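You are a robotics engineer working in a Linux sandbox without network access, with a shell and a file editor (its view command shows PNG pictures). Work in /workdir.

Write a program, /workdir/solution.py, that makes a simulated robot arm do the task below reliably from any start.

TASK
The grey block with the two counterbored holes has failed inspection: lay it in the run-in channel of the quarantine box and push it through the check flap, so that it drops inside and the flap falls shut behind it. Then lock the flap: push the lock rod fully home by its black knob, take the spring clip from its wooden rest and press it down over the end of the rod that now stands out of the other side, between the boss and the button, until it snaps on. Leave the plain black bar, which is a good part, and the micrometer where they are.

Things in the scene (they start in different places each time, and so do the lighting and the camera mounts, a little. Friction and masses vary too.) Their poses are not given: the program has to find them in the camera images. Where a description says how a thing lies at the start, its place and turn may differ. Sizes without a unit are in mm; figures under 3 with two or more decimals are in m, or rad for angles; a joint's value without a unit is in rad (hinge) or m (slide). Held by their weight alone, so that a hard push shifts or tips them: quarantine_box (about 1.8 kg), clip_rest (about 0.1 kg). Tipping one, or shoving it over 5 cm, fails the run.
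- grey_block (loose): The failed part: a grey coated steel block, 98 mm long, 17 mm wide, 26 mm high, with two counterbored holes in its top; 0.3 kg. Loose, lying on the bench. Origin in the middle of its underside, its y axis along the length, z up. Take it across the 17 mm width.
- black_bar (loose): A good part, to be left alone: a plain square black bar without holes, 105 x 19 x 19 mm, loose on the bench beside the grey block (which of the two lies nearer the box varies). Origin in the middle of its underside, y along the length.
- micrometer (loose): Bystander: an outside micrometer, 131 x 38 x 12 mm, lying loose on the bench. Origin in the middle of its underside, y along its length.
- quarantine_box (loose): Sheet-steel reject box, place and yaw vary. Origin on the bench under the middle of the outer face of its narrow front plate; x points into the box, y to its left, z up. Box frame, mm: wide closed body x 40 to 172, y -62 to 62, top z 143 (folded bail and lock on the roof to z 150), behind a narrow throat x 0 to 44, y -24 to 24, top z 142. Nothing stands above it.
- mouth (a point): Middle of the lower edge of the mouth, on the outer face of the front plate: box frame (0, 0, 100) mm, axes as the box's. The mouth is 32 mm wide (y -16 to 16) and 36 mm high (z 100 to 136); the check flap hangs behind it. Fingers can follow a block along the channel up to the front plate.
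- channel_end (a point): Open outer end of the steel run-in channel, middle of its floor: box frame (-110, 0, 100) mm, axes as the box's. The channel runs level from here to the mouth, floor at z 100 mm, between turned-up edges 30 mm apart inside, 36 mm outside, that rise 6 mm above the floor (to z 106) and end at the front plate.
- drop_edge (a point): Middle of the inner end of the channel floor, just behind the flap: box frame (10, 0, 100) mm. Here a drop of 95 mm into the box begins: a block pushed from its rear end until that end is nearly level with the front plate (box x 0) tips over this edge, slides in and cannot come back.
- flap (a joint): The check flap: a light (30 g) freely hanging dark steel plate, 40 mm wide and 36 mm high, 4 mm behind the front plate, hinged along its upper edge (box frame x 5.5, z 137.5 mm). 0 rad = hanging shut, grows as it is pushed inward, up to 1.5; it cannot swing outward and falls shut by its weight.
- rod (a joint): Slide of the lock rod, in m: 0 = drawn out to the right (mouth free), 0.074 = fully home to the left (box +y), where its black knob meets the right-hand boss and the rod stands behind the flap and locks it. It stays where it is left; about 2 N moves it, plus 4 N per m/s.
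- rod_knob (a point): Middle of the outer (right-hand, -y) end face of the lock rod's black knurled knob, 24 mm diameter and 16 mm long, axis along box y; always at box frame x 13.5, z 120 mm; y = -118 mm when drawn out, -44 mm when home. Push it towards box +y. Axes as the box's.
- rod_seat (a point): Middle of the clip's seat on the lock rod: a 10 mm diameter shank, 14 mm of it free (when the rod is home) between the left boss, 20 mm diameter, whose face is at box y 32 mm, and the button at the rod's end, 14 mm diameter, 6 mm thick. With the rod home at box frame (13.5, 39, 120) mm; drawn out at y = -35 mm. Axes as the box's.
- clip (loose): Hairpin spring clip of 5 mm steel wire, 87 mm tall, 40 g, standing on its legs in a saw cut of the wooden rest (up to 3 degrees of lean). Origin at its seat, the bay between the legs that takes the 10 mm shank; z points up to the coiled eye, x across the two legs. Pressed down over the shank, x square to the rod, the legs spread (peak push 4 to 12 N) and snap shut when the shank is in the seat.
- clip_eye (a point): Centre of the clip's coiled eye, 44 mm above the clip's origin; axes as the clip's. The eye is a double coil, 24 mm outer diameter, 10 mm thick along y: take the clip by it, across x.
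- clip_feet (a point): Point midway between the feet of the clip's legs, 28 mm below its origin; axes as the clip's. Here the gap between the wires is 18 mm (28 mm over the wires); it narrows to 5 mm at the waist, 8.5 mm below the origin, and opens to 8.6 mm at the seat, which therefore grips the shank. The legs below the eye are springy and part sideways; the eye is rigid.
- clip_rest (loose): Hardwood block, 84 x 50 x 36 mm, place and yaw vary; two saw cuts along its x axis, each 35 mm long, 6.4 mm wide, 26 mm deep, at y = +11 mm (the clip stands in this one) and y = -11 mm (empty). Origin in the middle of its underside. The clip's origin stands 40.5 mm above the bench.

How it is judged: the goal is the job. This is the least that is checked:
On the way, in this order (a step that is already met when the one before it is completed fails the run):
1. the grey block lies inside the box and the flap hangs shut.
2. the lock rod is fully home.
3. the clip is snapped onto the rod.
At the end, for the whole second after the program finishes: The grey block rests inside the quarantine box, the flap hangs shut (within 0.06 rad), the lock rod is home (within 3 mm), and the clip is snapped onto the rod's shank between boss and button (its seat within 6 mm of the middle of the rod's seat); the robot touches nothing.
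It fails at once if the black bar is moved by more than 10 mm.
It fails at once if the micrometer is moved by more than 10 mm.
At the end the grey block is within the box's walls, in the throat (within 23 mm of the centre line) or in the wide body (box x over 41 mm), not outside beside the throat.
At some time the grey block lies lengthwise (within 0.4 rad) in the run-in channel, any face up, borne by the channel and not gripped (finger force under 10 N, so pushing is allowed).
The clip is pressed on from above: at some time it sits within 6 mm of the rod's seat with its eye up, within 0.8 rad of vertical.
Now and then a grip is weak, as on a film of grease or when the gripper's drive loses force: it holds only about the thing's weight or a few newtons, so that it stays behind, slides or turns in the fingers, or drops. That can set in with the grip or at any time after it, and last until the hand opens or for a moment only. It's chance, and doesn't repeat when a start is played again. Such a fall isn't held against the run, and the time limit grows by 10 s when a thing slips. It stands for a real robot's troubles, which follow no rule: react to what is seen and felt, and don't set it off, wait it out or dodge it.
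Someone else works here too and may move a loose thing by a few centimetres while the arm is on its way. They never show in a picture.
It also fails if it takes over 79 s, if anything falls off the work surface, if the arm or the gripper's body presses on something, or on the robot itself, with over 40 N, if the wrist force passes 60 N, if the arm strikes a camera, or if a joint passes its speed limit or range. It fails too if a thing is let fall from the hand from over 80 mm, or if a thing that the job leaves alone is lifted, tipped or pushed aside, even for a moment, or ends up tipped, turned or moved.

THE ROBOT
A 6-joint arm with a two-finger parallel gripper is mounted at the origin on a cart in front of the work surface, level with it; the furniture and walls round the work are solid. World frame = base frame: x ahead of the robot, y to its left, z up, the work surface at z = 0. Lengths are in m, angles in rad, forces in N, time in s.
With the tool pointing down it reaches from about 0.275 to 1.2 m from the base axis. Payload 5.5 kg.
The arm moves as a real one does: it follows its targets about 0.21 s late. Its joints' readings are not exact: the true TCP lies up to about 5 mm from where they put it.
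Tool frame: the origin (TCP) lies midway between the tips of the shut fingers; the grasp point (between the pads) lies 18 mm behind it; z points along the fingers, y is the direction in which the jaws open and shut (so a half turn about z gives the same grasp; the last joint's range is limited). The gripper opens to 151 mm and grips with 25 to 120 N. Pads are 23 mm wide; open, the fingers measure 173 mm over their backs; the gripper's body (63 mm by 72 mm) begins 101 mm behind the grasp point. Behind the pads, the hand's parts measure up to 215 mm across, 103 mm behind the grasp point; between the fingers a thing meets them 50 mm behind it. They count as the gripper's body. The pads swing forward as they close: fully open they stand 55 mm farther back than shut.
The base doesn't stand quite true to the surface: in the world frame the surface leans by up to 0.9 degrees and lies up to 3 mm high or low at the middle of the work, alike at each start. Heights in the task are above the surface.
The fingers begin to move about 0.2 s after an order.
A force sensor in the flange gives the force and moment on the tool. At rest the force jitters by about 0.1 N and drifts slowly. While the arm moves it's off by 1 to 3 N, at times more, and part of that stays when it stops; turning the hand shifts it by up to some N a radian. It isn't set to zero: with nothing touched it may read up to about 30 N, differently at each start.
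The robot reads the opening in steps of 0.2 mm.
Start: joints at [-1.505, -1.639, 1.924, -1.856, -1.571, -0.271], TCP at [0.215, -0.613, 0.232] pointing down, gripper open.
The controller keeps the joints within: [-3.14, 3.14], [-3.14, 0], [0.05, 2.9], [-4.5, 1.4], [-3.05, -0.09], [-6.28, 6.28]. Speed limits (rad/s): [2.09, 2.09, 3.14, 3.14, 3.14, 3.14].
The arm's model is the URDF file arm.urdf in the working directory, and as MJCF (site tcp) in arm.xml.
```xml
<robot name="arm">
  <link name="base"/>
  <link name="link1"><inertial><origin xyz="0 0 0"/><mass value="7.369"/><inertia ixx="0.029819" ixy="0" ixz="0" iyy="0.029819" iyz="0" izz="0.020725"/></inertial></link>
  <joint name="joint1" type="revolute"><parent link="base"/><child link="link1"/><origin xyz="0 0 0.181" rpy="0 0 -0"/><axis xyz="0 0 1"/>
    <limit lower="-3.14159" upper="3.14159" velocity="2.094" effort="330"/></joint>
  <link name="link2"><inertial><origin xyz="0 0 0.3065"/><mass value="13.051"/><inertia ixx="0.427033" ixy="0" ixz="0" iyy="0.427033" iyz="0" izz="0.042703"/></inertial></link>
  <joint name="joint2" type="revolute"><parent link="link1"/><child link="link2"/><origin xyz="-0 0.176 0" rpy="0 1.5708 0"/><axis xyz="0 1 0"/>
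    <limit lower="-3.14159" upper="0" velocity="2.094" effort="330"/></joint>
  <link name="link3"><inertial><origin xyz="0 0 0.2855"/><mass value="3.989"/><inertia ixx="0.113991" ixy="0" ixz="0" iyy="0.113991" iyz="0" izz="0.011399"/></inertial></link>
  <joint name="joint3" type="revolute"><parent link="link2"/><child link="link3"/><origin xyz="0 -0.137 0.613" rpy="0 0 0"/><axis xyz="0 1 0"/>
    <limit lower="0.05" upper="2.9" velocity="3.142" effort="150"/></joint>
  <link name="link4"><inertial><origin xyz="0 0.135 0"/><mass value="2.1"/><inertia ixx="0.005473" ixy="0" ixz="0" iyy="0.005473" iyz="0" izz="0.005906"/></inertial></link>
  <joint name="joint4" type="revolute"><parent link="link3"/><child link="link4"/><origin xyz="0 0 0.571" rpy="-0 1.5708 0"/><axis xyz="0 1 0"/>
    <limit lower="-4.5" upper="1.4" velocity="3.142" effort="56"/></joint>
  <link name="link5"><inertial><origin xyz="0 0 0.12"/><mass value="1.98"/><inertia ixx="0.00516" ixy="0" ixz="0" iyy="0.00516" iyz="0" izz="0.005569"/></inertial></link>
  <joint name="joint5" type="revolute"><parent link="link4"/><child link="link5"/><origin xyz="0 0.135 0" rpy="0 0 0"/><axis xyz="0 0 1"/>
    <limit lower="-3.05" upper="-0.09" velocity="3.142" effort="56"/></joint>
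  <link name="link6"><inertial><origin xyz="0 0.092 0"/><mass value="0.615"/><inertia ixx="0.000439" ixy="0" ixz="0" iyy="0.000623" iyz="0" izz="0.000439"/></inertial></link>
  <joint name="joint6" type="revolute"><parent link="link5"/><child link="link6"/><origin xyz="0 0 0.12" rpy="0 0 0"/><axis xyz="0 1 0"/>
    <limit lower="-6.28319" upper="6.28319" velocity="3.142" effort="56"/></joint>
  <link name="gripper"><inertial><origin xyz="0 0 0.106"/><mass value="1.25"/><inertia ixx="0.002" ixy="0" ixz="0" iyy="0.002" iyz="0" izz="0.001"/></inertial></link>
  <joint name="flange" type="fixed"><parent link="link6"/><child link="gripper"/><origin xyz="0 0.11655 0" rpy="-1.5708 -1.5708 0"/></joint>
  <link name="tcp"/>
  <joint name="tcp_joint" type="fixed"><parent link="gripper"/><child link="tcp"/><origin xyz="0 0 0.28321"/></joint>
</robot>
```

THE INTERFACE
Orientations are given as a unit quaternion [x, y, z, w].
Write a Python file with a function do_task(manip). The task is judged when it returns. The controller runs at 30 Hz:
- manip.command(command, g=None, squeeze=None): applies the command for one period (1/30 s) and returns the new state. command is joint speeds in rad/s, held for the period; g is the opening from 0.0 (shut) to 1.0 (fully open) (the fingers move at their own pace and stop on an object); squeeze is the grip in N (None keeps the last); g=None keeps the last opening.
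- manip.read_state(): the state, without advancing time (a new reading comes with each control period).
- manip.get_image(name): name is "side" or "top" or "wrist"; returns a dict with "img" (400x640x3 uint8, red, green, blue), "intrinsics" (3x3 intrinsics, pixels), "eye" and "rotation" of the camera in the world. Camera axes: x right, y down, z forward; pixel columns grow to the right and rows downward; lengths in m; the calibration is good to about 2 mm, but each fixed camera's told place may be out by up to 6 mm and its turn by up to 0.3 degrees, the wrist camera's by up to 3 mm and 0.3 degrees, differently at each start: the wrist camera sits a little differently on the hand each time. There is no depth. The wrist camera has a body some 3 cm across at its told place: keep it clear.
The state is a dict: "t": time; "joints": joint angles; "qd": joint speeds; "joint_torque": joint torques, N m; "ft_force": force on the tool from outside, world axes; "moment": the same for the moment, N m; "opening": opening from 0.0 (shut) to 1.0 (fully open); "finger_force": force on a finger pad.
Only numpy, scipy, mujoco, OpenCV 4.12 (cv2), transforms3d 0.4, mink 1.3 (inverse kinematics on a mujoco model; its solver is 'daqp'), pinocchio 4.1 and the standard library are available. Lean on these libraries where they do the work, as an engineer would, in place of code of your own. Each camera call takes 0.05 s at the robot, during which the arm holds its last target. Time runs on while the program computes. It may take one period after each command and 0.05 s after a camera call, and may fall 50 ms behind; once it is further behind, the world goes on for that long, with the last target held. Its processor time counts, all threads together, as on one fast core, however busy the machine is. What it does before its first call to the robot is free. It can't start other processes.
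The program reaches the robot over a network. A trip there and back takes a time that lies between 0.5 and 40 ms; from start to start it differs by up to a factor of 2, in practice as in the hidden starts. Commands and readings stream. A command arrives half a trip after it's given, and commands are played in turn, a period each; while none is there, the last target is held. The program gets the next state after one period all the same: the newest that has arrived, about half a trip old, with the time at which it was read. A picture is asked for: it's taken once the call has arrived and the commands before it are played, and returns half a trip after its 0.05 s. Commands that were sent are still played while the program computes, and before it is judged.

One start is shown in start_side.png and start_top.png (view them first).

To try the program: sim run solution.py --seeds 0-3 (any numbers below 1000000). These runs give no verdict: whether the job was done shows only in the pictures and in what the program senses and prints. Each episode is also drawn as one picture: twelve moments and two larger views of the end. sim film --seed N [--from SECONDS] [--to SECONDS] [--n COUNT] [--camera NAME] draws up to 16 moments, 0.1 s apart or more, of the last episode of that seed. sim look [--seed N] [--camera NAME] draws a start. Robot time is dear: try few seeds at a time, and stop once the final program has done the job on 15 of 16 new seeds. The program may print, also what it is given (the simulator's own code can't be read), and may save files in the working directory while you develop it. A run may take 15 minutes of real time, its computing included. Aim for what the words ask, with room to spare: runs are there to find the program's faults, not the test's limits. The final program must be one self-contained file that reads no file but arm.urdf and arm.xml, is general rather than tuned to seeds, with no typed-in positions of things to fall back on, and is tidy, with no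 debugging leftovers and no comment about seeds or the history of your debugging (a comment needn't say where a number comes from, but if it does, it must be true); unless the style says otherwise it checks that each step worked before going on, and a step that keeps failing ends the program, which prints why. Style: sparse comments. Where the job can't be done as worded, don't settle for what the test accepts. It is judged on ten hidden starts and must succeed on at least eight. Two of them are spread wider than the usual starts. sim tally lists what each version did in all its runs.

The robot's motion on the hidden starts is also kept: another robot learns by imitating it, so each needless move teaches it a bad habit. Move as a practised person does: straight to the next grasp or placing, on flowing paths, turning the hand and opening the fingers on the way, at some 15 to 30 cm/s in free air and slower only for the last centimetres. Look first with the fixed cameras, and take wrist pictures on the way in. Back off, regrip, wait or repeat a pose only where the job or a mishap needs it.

View /workdir/start_side.png

View /workdir/start_top.png

```bash
cd /workdir; ls -la; cat arm.xml; sim --help; sim run --help; sim look --help; sim film --help; nproc; free -g
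```

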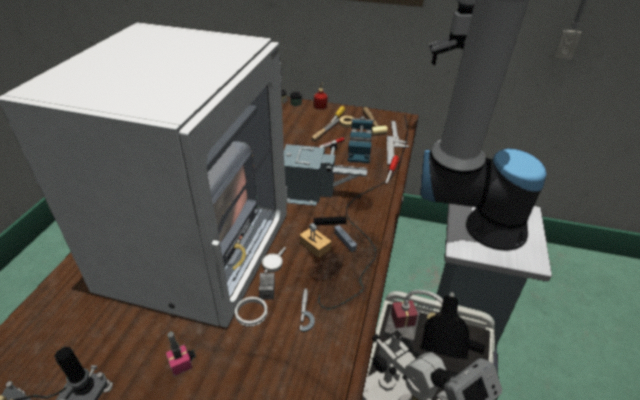

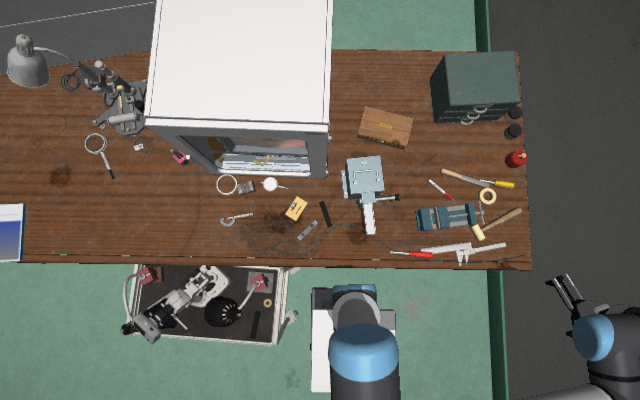

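```text
total 804
drwxr-xr-x  3 agent agent   4096 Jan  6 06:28 .
drwxr-xr-x 23 root  root    4096 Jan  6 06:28 ..
-rw-r--r--  1 agent agent   2863 Jan  1  1970 arm.urdf
-rw-r--r--  1 agent agent   1917 Jan  1  1970 arm.xml
drwxr-xr-x  2 agent agent   4096 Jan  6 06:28 pics
-rw-r--r--  1 agent agent 395353 Jan  1  1970 start_side.png
-rw-r--r--  1 agent agent 403169 Jan  1  1970 start_top.png
<mujoco model="arm">
  <compiler angle="radian" eulerseq="XYZ"/>
  <worldbody>
    <body name="link1" pos="0 0 0.181" euler="0 0 -0">
      <joint name="joint1" axis="0 0 1" range="-3.14159 3.14159" armature="7.42"/>
      <inertial pos="0 0 0" mass="7.369" fullinertia="0.029819 0.029819 0.020725 0 0 0"/>
      <body name="link2" pos="-0 0.176 0" euler="0 1.5708 0">
        <joint name="joint2" axis="0 1 0" range="-3.14159 0" armature="7.43"/>
        <inertial pos="0 0 0.3065" mass="13.051" fullinertia="0.427033 0.427033 0.042703 0 0 0"/>
        <body name="link3" pos="0 -0.137 0.613" euler="0 0 0">
          <joint name="joint3" axis="0 1 0" range="0.05 2.9" armature="2.79"/>
          <inertial pos="0 0 0.2855" mass="3.989" fullinertia="0.113991 0.113991 0.011399 0 0 0"/>
          <body name="link4" pos="0 0 0.571" euler="-0 1.5708 0">
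            <joint name="joint4" axis="0 1 0" range="-4.5 1.4" armature="0.85"/>
            <inertial pos="0 0.135 0" mass="2.1" fullinertia="0.005473 0.005473 0.005906 0 0 0"/>
            <body name="link5" pos="0 0.135 0" euler="0 0 0">
              <joint name="joint5" axis="0 0 1" range="-3.05 -0.09" armature="0.842"/>
              <inertial pos="0 0 0.12" mass="1.98" fullinertia="0.00516 0.00516 0.005569 0 0 0"/>
              <body name="link6" pos="0 0 0.12" euler="0 0 0">
                <joint name="joint6" axis="0 1 0" range="-6.28319 6.28319" armature="0.833"/>
                <inertial pos="0 0.092 0" mass="0.615" fullinertia="0.000439 0.000623 0.000439 0 0 0"/>
                <body name="gripper" pos="0 0.11655 0" euler="-1.5708 -1.5708 0">
                  <inertial pos="0 0 0.106" mass="1.25" diaginertia="0.002 0.002 0.001"/>
                  <site name="tcp" pos="0 0 0.28321"/>
                </body>
              </body>
            </body>
          </body>
        </body>
      </body>
    </body>
  </worldbody>
</mujoco>usage: sim [-h] {run,look,film,tally} ...

positional arguments:
  {run,look,film,tally}

options:
  -h, --help            show this help message and exit
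usage: sim run [-h] [--seeds SEEDS] [--film] program

positional arguments:
  program

options:
  -h, --help     show this help message and exit
  --seeds SEEDS
  --film
usage: sim look [-h] [--seed SEED] [--camera CAMERA]

options:
  -h, --help       show this help message and exit
  --seed SEED
  --camera CAMERA
usage: sim film [-h] [--seed SEED] [--from START] [--to STOP] [--n N]
                [--camera CAMERA]

options:
  -h, --help       show this help message and exit
  --seed SEED
  --from START
  --to STOP
  --n N
  --camera CAMERA
4
               total        used        free      shared  buff/cache   available
Mem:               7           0           6           0           0           7
Swap:              0           0           0
```

```bash
cd /workdir; for s in 0 1 2; do sim look --seed $s; done; sim look --seed 0 --camera wrist; ls pics; python3 -c "import matplotlib; print(matplotlib.__version__)"; python3 -V; pip list 2>/dev/null
```

```text
picture: /workdir/pics/look_1.png
picture: /workdir/pics/look_2.png
picture: /workdir/pics/look_3.png
picture: /workdir/pics/look_4.png
look_1.png
look_2.png
look_3.png
look_4.png
Python 3.13.15
Traceback (most recent call last):
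  File "<string>", line 1, in <module>
    import matplotlib; print(matplotlib.__version__)
    ^^^^^^^^^^^^^^^^^
ModuleNotFoundError: No module named 'matplotlib'
```

View /workdir/pics/look_1.png

View /workdir/pics/look_2.png

View /workdir/pics/look_3.png

View /workdir/pics/look_4.png

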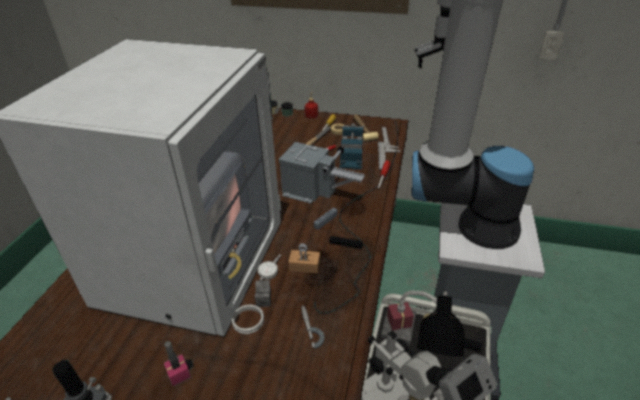

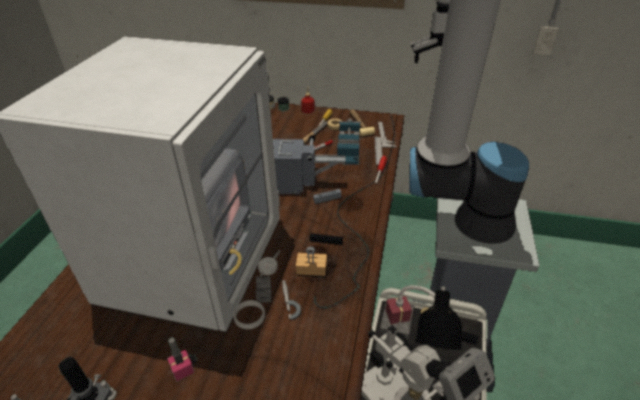

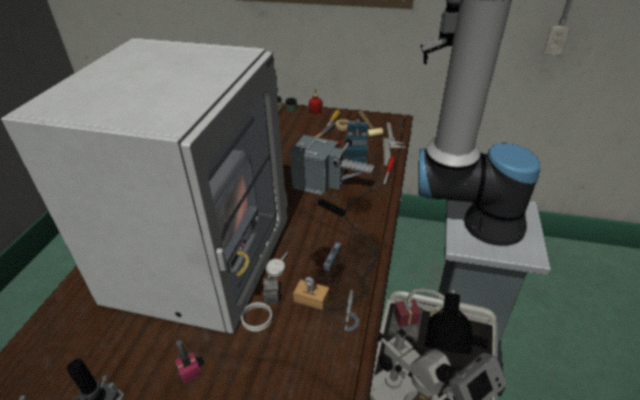

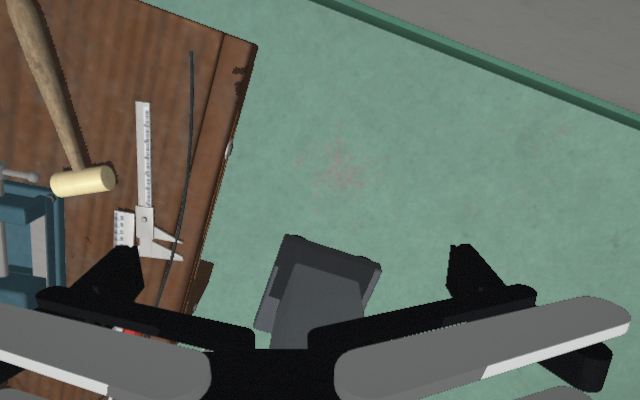

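```bash
cd /workdir; mkdir -p dev data; cat > dev/cap.py <<'E'
import numpy as np, pickle, time, os
def do_task(manip):
    s=manip.read_state()
    d={n:manip.get_image(n) for n in ("top","side","wrist")}
    d['state']=s
    k=len([f for f in os.listdir('/workdir/data') if f.startswith('start')])
    pickle.dump(d,open('/workdir/data/start_%d.pkl'%(int(time.time()*1000)%10**9),'wb'))
    np.set_printoptions(precision=4,suppress=True)
    print(s)
    for n in ("top","side","wrist"):
        print(n,{k:np.array(v) for k,v in d[n].items() if k!='img'})
E
time sim run dev/cap.py --seeds 0-1; ls data
```

```text
seed 0: ran (1.45 s)
  peaks (forces smoothed over 0.04 s; joint_speed as a share of its limit): {'wrist_N': 0.05, 'joint_speed': 0.0}
  printed:
    {'t': 0.0, 'joints': array([-1.505 , -1.6387,  1.9242, -1.8563, -1.5708, -0.271 ]), 'qd': array([ 0.0006, -0.0001, -0.0004, -0.0009,  0.0003, -0.0002]), 'joint_torque': array([  0.0424, -40.0333, -47.1671,  -4.5537,   0.0101,   0.0122]), 'ft_force': array([ 2.6419,  4.2798, -7.1178]), 'moment': array([ 0.1405, -0.0217,  0.0397]), 'finger_force': 0.0, 'opening': 1.0001923076923076}
    top {'intrinsics': array([[360.3191,   0.    , 322.3615],
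           [  0.    , 360.3191, 202.7337],
           [  0.    ,   0.    ,   1.    ]]), 'eye': array([0.3702, 0.1572, 1.4063]), 'rotation': array([ 0.7065, -0.7047,  0.0452, -0.0464])}
    side {'intrinsics': array([[452.4953,   0.    , 320.72  ],
           [  0.    , 452.4953, 204.0879],
           [  0.    ,   0.    ,   1.    ]]), 'eye': array([0.2661, 1.1833, 0.9699]), 'rotation': array([-0.102 ,  0.8958, -0.4293,  0.0532])}
    wrist {'intrinsics': array([[383.1223,   0.    , 319.7399],
           [  0.    , 383.1223, 202.199 ],
           [  0.    ,   0.    ,   1.    ]]), 'eye': array([ 0.2326, -0.7037,  0.4553]), 'rotation': array([-0.1657,  0.9713,  0.1685, -0.0286])}
seed 1: ran (1.45 s)
  peaks (forces smoothed over 0.04 s; joint_speed as a share of its limit): {'wrist_N': 0.05, 'joint_speed': 0.0}
  printed:
    {'t': 0.0, 'joints': array([-1.505 , -1.6387,  1.9242, -1.8563, -1.5708, -0.271 ]), 'qd': array([-0.    ,  0.0003, -0.0002, -0.0006,  0.002 ,  0.0007]), 'joint_torque': array([  0.0489, -40.0729, -47.1521,  -4.5492,   0.0435,   0.0282]), 'ft_force': array([ 0.4169, -4.6489, -1.8508]), 'moment': array([0.0123, 0.0032, 0.0052]), 'finger_force': 0.0, 'opening': 1.0001923076923076}
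    top {'intrinsics': array([[360.3191,   0.    , 322.3615],
           [  0.    , 360.3191, 202.7337],
           [  0.    ,   0.    ,   1.    ]]), 'eye': array([0.37  , 0.1465, 1.4018]), 'rotation': array([-0.6993,  0.7129, -0.0378,  0.0364])}
    side {'intrinsics': array([[452.4953,   0.    , 320.72  ],
           [  0.    , 452.4953, 204.0879],
           [  0.    ,   0.    ,   1.    ]]), 'eye': array([0.2838, 1.1883, 0.993 ]), 'rotation': array([-0.0957,  0.8996, -0.4236,  0.0467])}
    wrist {'intrinsics': array([[383.1223,   0.    , 319.7399],
           [  0.    , 383.1223, 202.199 ],
           [  0.    ,   0.    ,   1.    ]]), 'eye': array([ 0.2326, -0.7037,  0.4553]), 'rotation': array([-0.1657,  0.9713,  0.1685, -0.0286])}
2 run
start_216947632.pkl
start_216947691.pkl

real	0m3.097s
user	0m0.026s
sys	0m0.005s
```

```bash
cd /workdir; sed -i '/print(/d;/for n in ("top","side","wrist"):$/d' dev/cap.py; for s in 0 1 2 3 4 5 6 7 8 9 10 11; do rm -f data/start_*; sim run dev/cap.py --seeds $s >/dev/null; mv data/start_*.pkl data/s$s.pkl; done
cat > dev/util.py <<'E'
import numpy as np, cv2, pickle
from scipy.spatial.transform import Rotation as Rot
def load(f): return pickle.load(open(f,'rb'))
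def ortho(d,z=0.0,xr=(0.2,0.9),yr=(-0.4,0.7),res=0.002):
    xs=np.arange(xr[1],xr[0],-res); ys=np.arange(yr[1],yr[0],-res)
    X,Y=np.meshgrid(xs,ys,indexing='ij')
    P=np.stack([X,Y,np.full_like(X,z)],-1)
    R=Rot.from_quat(d['rotation']).as_matrix()
    p=(P-d['eye'])@R@np.array(d['intrinsics']).T
    return cv2.remap(d['img'],(p[...,0]/p[...,2]).astype('f4'),(p[...,1]/p[...,2]).astype('f4'),cv2.INTER_CUBIC)
def save(f,im): cv2.imwrite(f,im[...,::-1])
def grid(ims,n):
    while len(ims)%n: ims=ims+[ims[0]*0]
    return np.vstack([np.hstack(ims[i:i+n]) for i in range(0,len(ims),n)])
E
cd dev; python3 -c "
from util import *
ims=[ortho(load('../data/s%d.pkl'%i)['top'],xr=(0.25,0.85),yr=(-0.3,0.7),res=0.0016) for i in range(12)]
save('../pics/a.png',grid(ims,3))
d=load('../data/s0.pkl')['top'];im=ortho(d,xr=(0.2,0.9),yr=(-0.4,0.7),res=0.0008).copy()
for x in np.arange(.2,.9,.1): cv2.putText(im,'%.1f'%x,(0,int((.9-x)/.0008)),0,.5,(255,255,0)); cv2.line(im,(0,int((.9-x)/.0008)),(2000,int((.9-x)/.0008)),(0,120,0))
for y in np.arange(-.4,.7,.1): cv2.putText(im,'%.1f'%y,(int((.7-y)/.0008),15),0,.5,(255,0,0));cv2.line(im,(int((.7-y)/.0008),0),(int((.7-y)/.0008),2000),(0,120,0))
save('../pics/b.png',im)
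"
```

View /workdir/pics/a.png

View /workdir/pics/b.png

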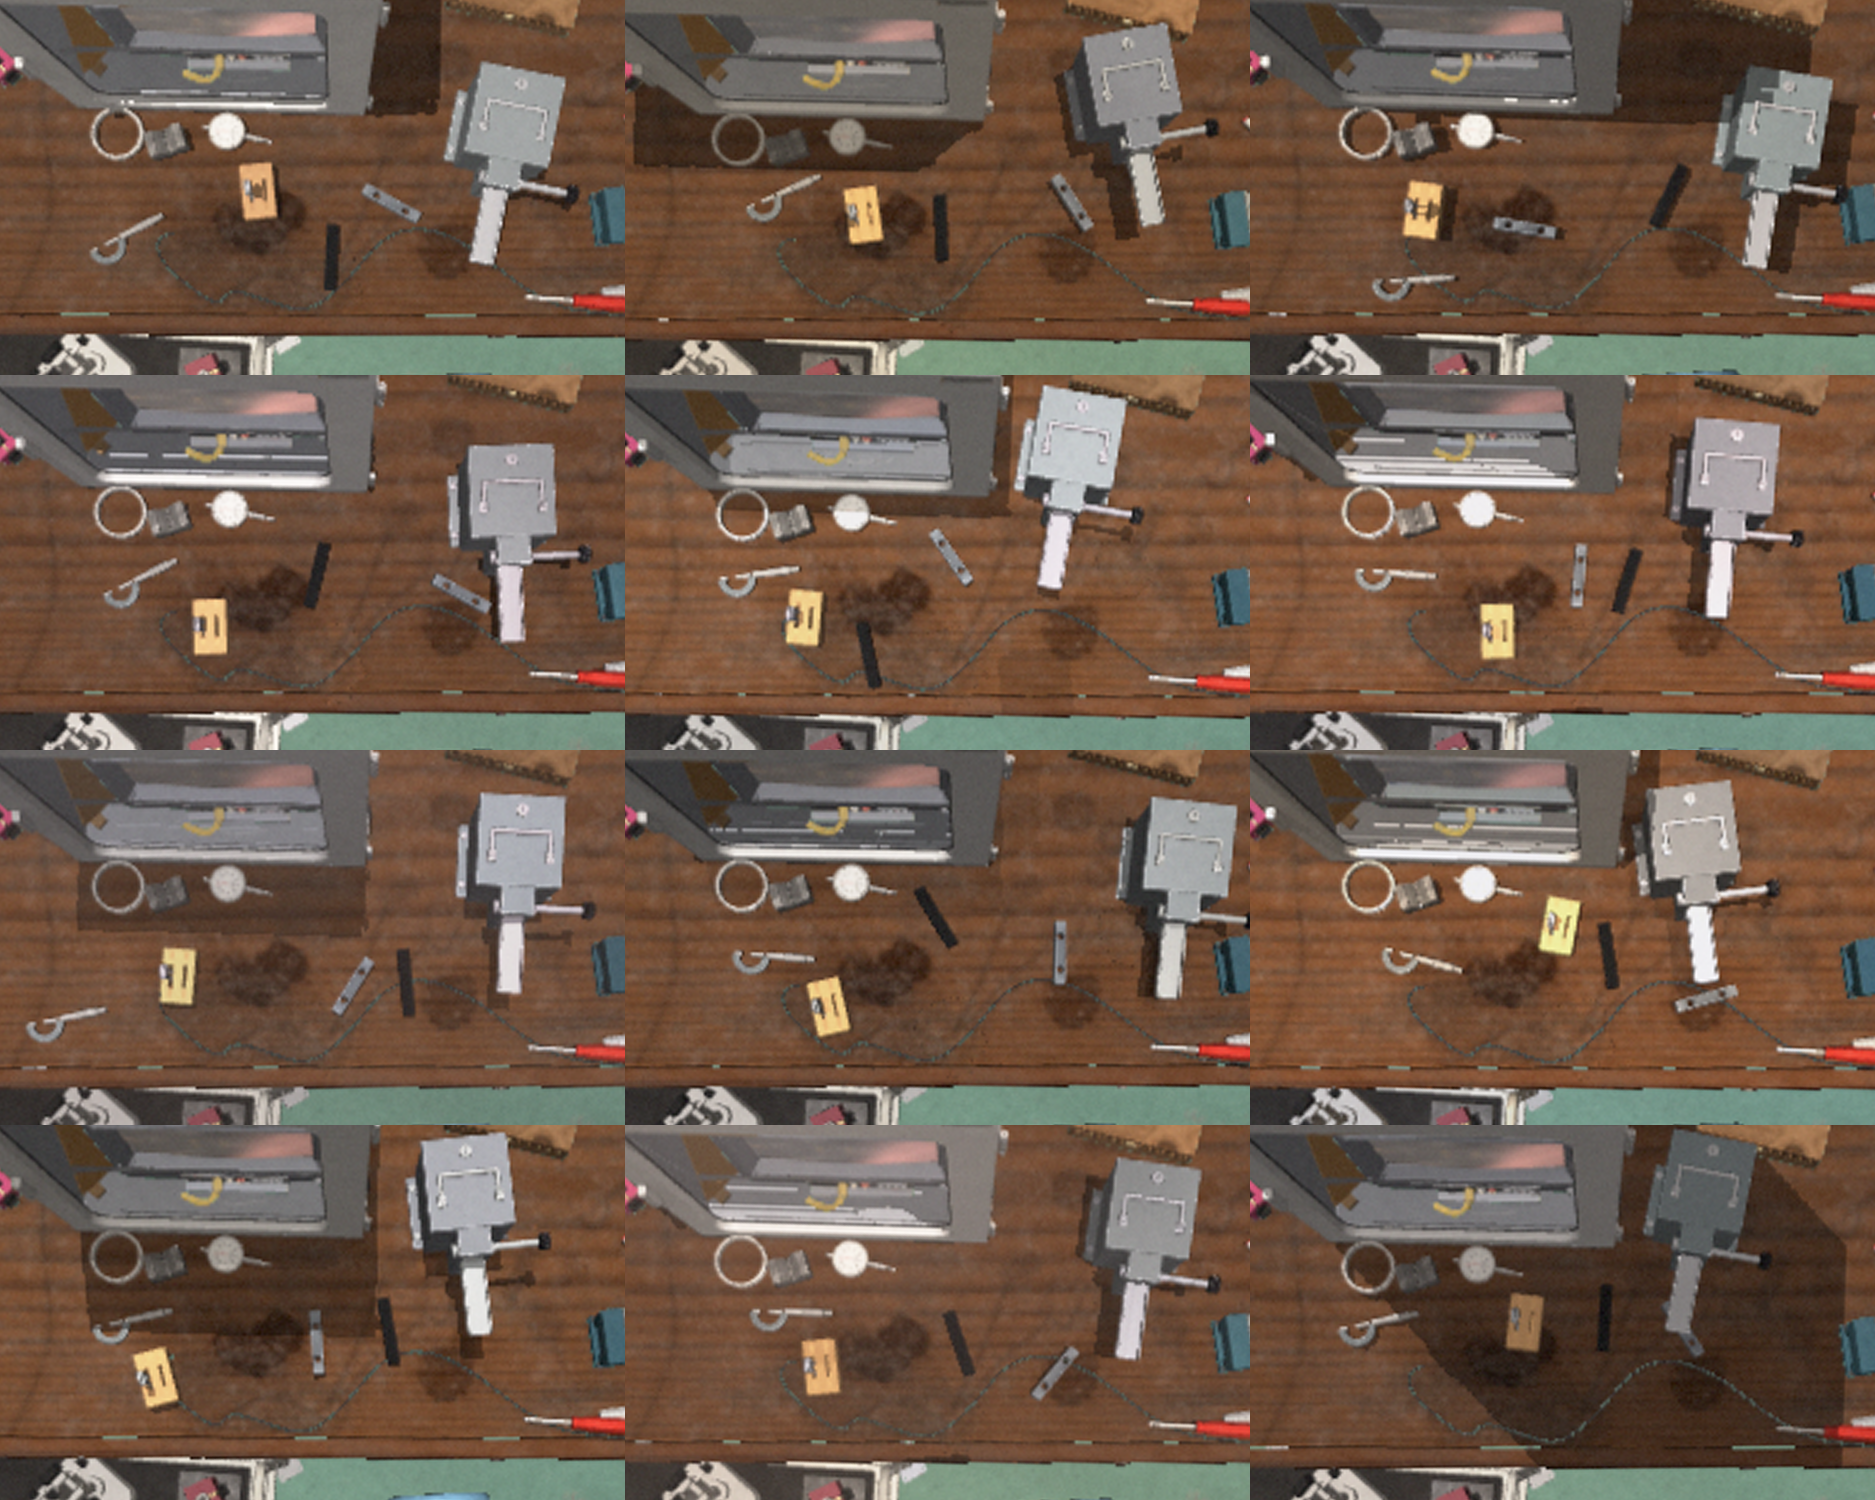

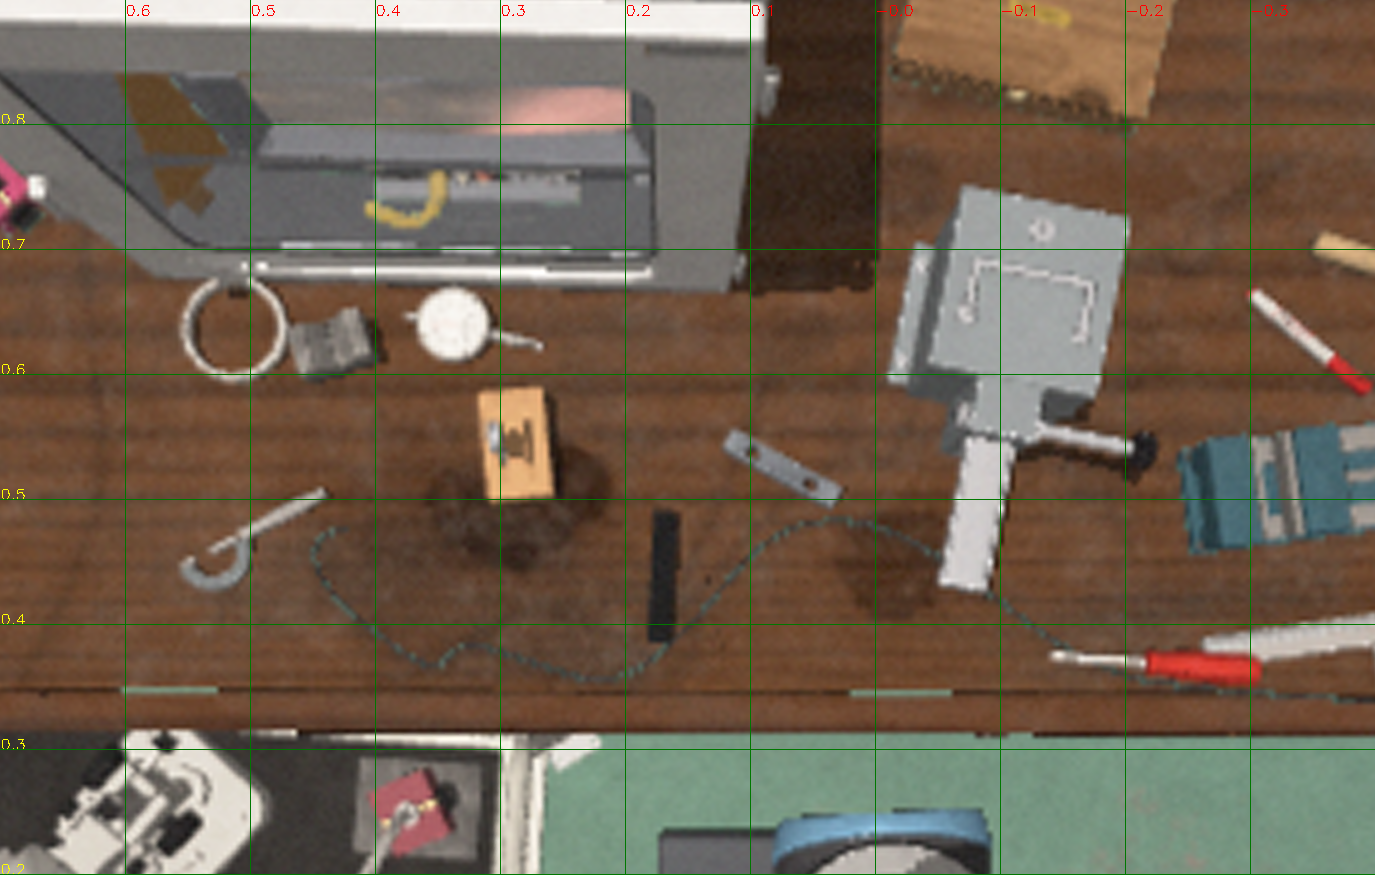

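```bash
cd /workdir; cat > dev/explore.py <<'E'
import numpy as np, pickle, mujoco
from scipy.spatial.transform import Rotation as Rot
M=mujoco.MjModel.from_xml_path('arm.xml'); D=mujoco.MjData(M)
def fk(q):
    D.qpos[:]=q; mujoco.mj_kinematics(M,D); mujoco.mj_comPos(M,D)
    return D.site_xpos[0].copy(), D.site_xmat[0].reshape(3,3).copy()
def ik(p,R,q):
    q=q.copy();J=np.zeros((6,6))
    for i in range(50):
        pp,RR=fk(q); e=np.r_[p-pp,Rot.from_matrix(R@RR.T).as_rotvec()]
        if np.abs(e).max()<1e-6: break
        mujoco.mj_jacSite(M,D,J[:3],J[3:],0); d=np.linalg.solve(J,e); q+=d*min(1,.3/np.abs(d).max())
    return q
def down(yaw):
    c,s=np.cos(yaw),np.sin(yaw); return np.array([[c,s,0],[s,-c,0],[0,0,-1.]])
def do_task(m):
    s=m.read_state(); q=s['joints'].copy(); log=[]; pics=[]
    p,R=fk(q); w=m.get_image('wrist')
    print(R,R.T@(w['eye']-p),R.T@Rot.from_quat(w['rotation']).as_matrix())
    def step(qn,g=None):
        nonlocal q
        s=m.command((qn-q)*30,g=g); q=qn.copy(); log.append((q.copy(),s,g))
    def go(p,R,T,g=None,snap=()):
        q0=q.copy(); q1=ik(np.array(p),R,q); n=int(T*30)
        for i in range(1,n+1):
            u=i/n; step(q0+(q1-q0)*(10*u**3-15*u**4+6*u**5),g)
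            if i in snap: pic('wrist')
    def wait(T,g=None):
        for i in range(int(T*30)): step(q,g)
    def pic(n): 
        d=m.get_image(n); d['name']=n; d['state']=m.read_state(); d['i']=len(log); pics.append(d)
    sg=np.sign((R.T@(w['eye']-p))[0])
    y0=0 if sg>0 else np.pi
    go([.42,-.08,.28],down(y0),3.0,snap=(60,70)); wait(.5); pic('wrist'); pic('side'); pic('top')
    go([.42,-.06,.18],down(y0),1.); wait(.5); pic('wrist')
    go([.45,.1,.2],down(y0+np.pi/2),2.); wait(.5); pic('wrist')
    go([.5,.27,.14],down(y0+np.pi/2),1.5); wait(.5); pic('wrist'); pic('side')
    go([.4,.55,.45],down(y0+np.pi/2),2.); wait(.5)
    for g in (1,.6,.3,.12,0):
        wait(1.0,g); pic('wrist'); pic('side')
    go([.4,.55,.45],down(y0),1.5); wait(.5); pic('side')
    pickle.dump((log,pics),open('/workdir/data/explore.pkl','wb'))
E
sim run dev/explore.py --seeds 0; cd dev; python3 -c "
from util import *
log,pics=load('../data/explore.pkl')
w=[p['img'] for p in pics if p['name']=='wrist']
save('../pics/a.png',grid(w,3))
w=[p['img'] for p in pics if p['name']!='wrist']
save('../pics/b.png',grid(w,3))
"
```

View /workdir/pics/a.png

View /workdir/pics/b.png

```text
seed 0: ran (21.36 s)
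  peaks (forces smoothed over 0.04 s; joint_speed as a share of its limit): {'wrist_N': 1.76, 'joint_speed': 0.59}
  printed:
    [[ 3.30471196e-01 -9.43816078e-01 -7.05203739e-06]
     [-9.43816078e-01 -3.30471196e-01  5.27928627e-06]
     [-7.31317049e-06  4.91117423e-06 -1.00000000e+00]] [ 0.09096691  0.01299993 -0.22330643] [[ 1.04925381e-03 -9.41614106e-01 -3.36692402e-01]
     [ 9.99999410e-01  1.08264219e-03  8.85735263e-05]
     [ 2.81115317e-04 -3.36692296e-01  9.41614687e-01]]
seed 0 drawn, picture: /workdir/pics/film_15_0.png
1 run
```

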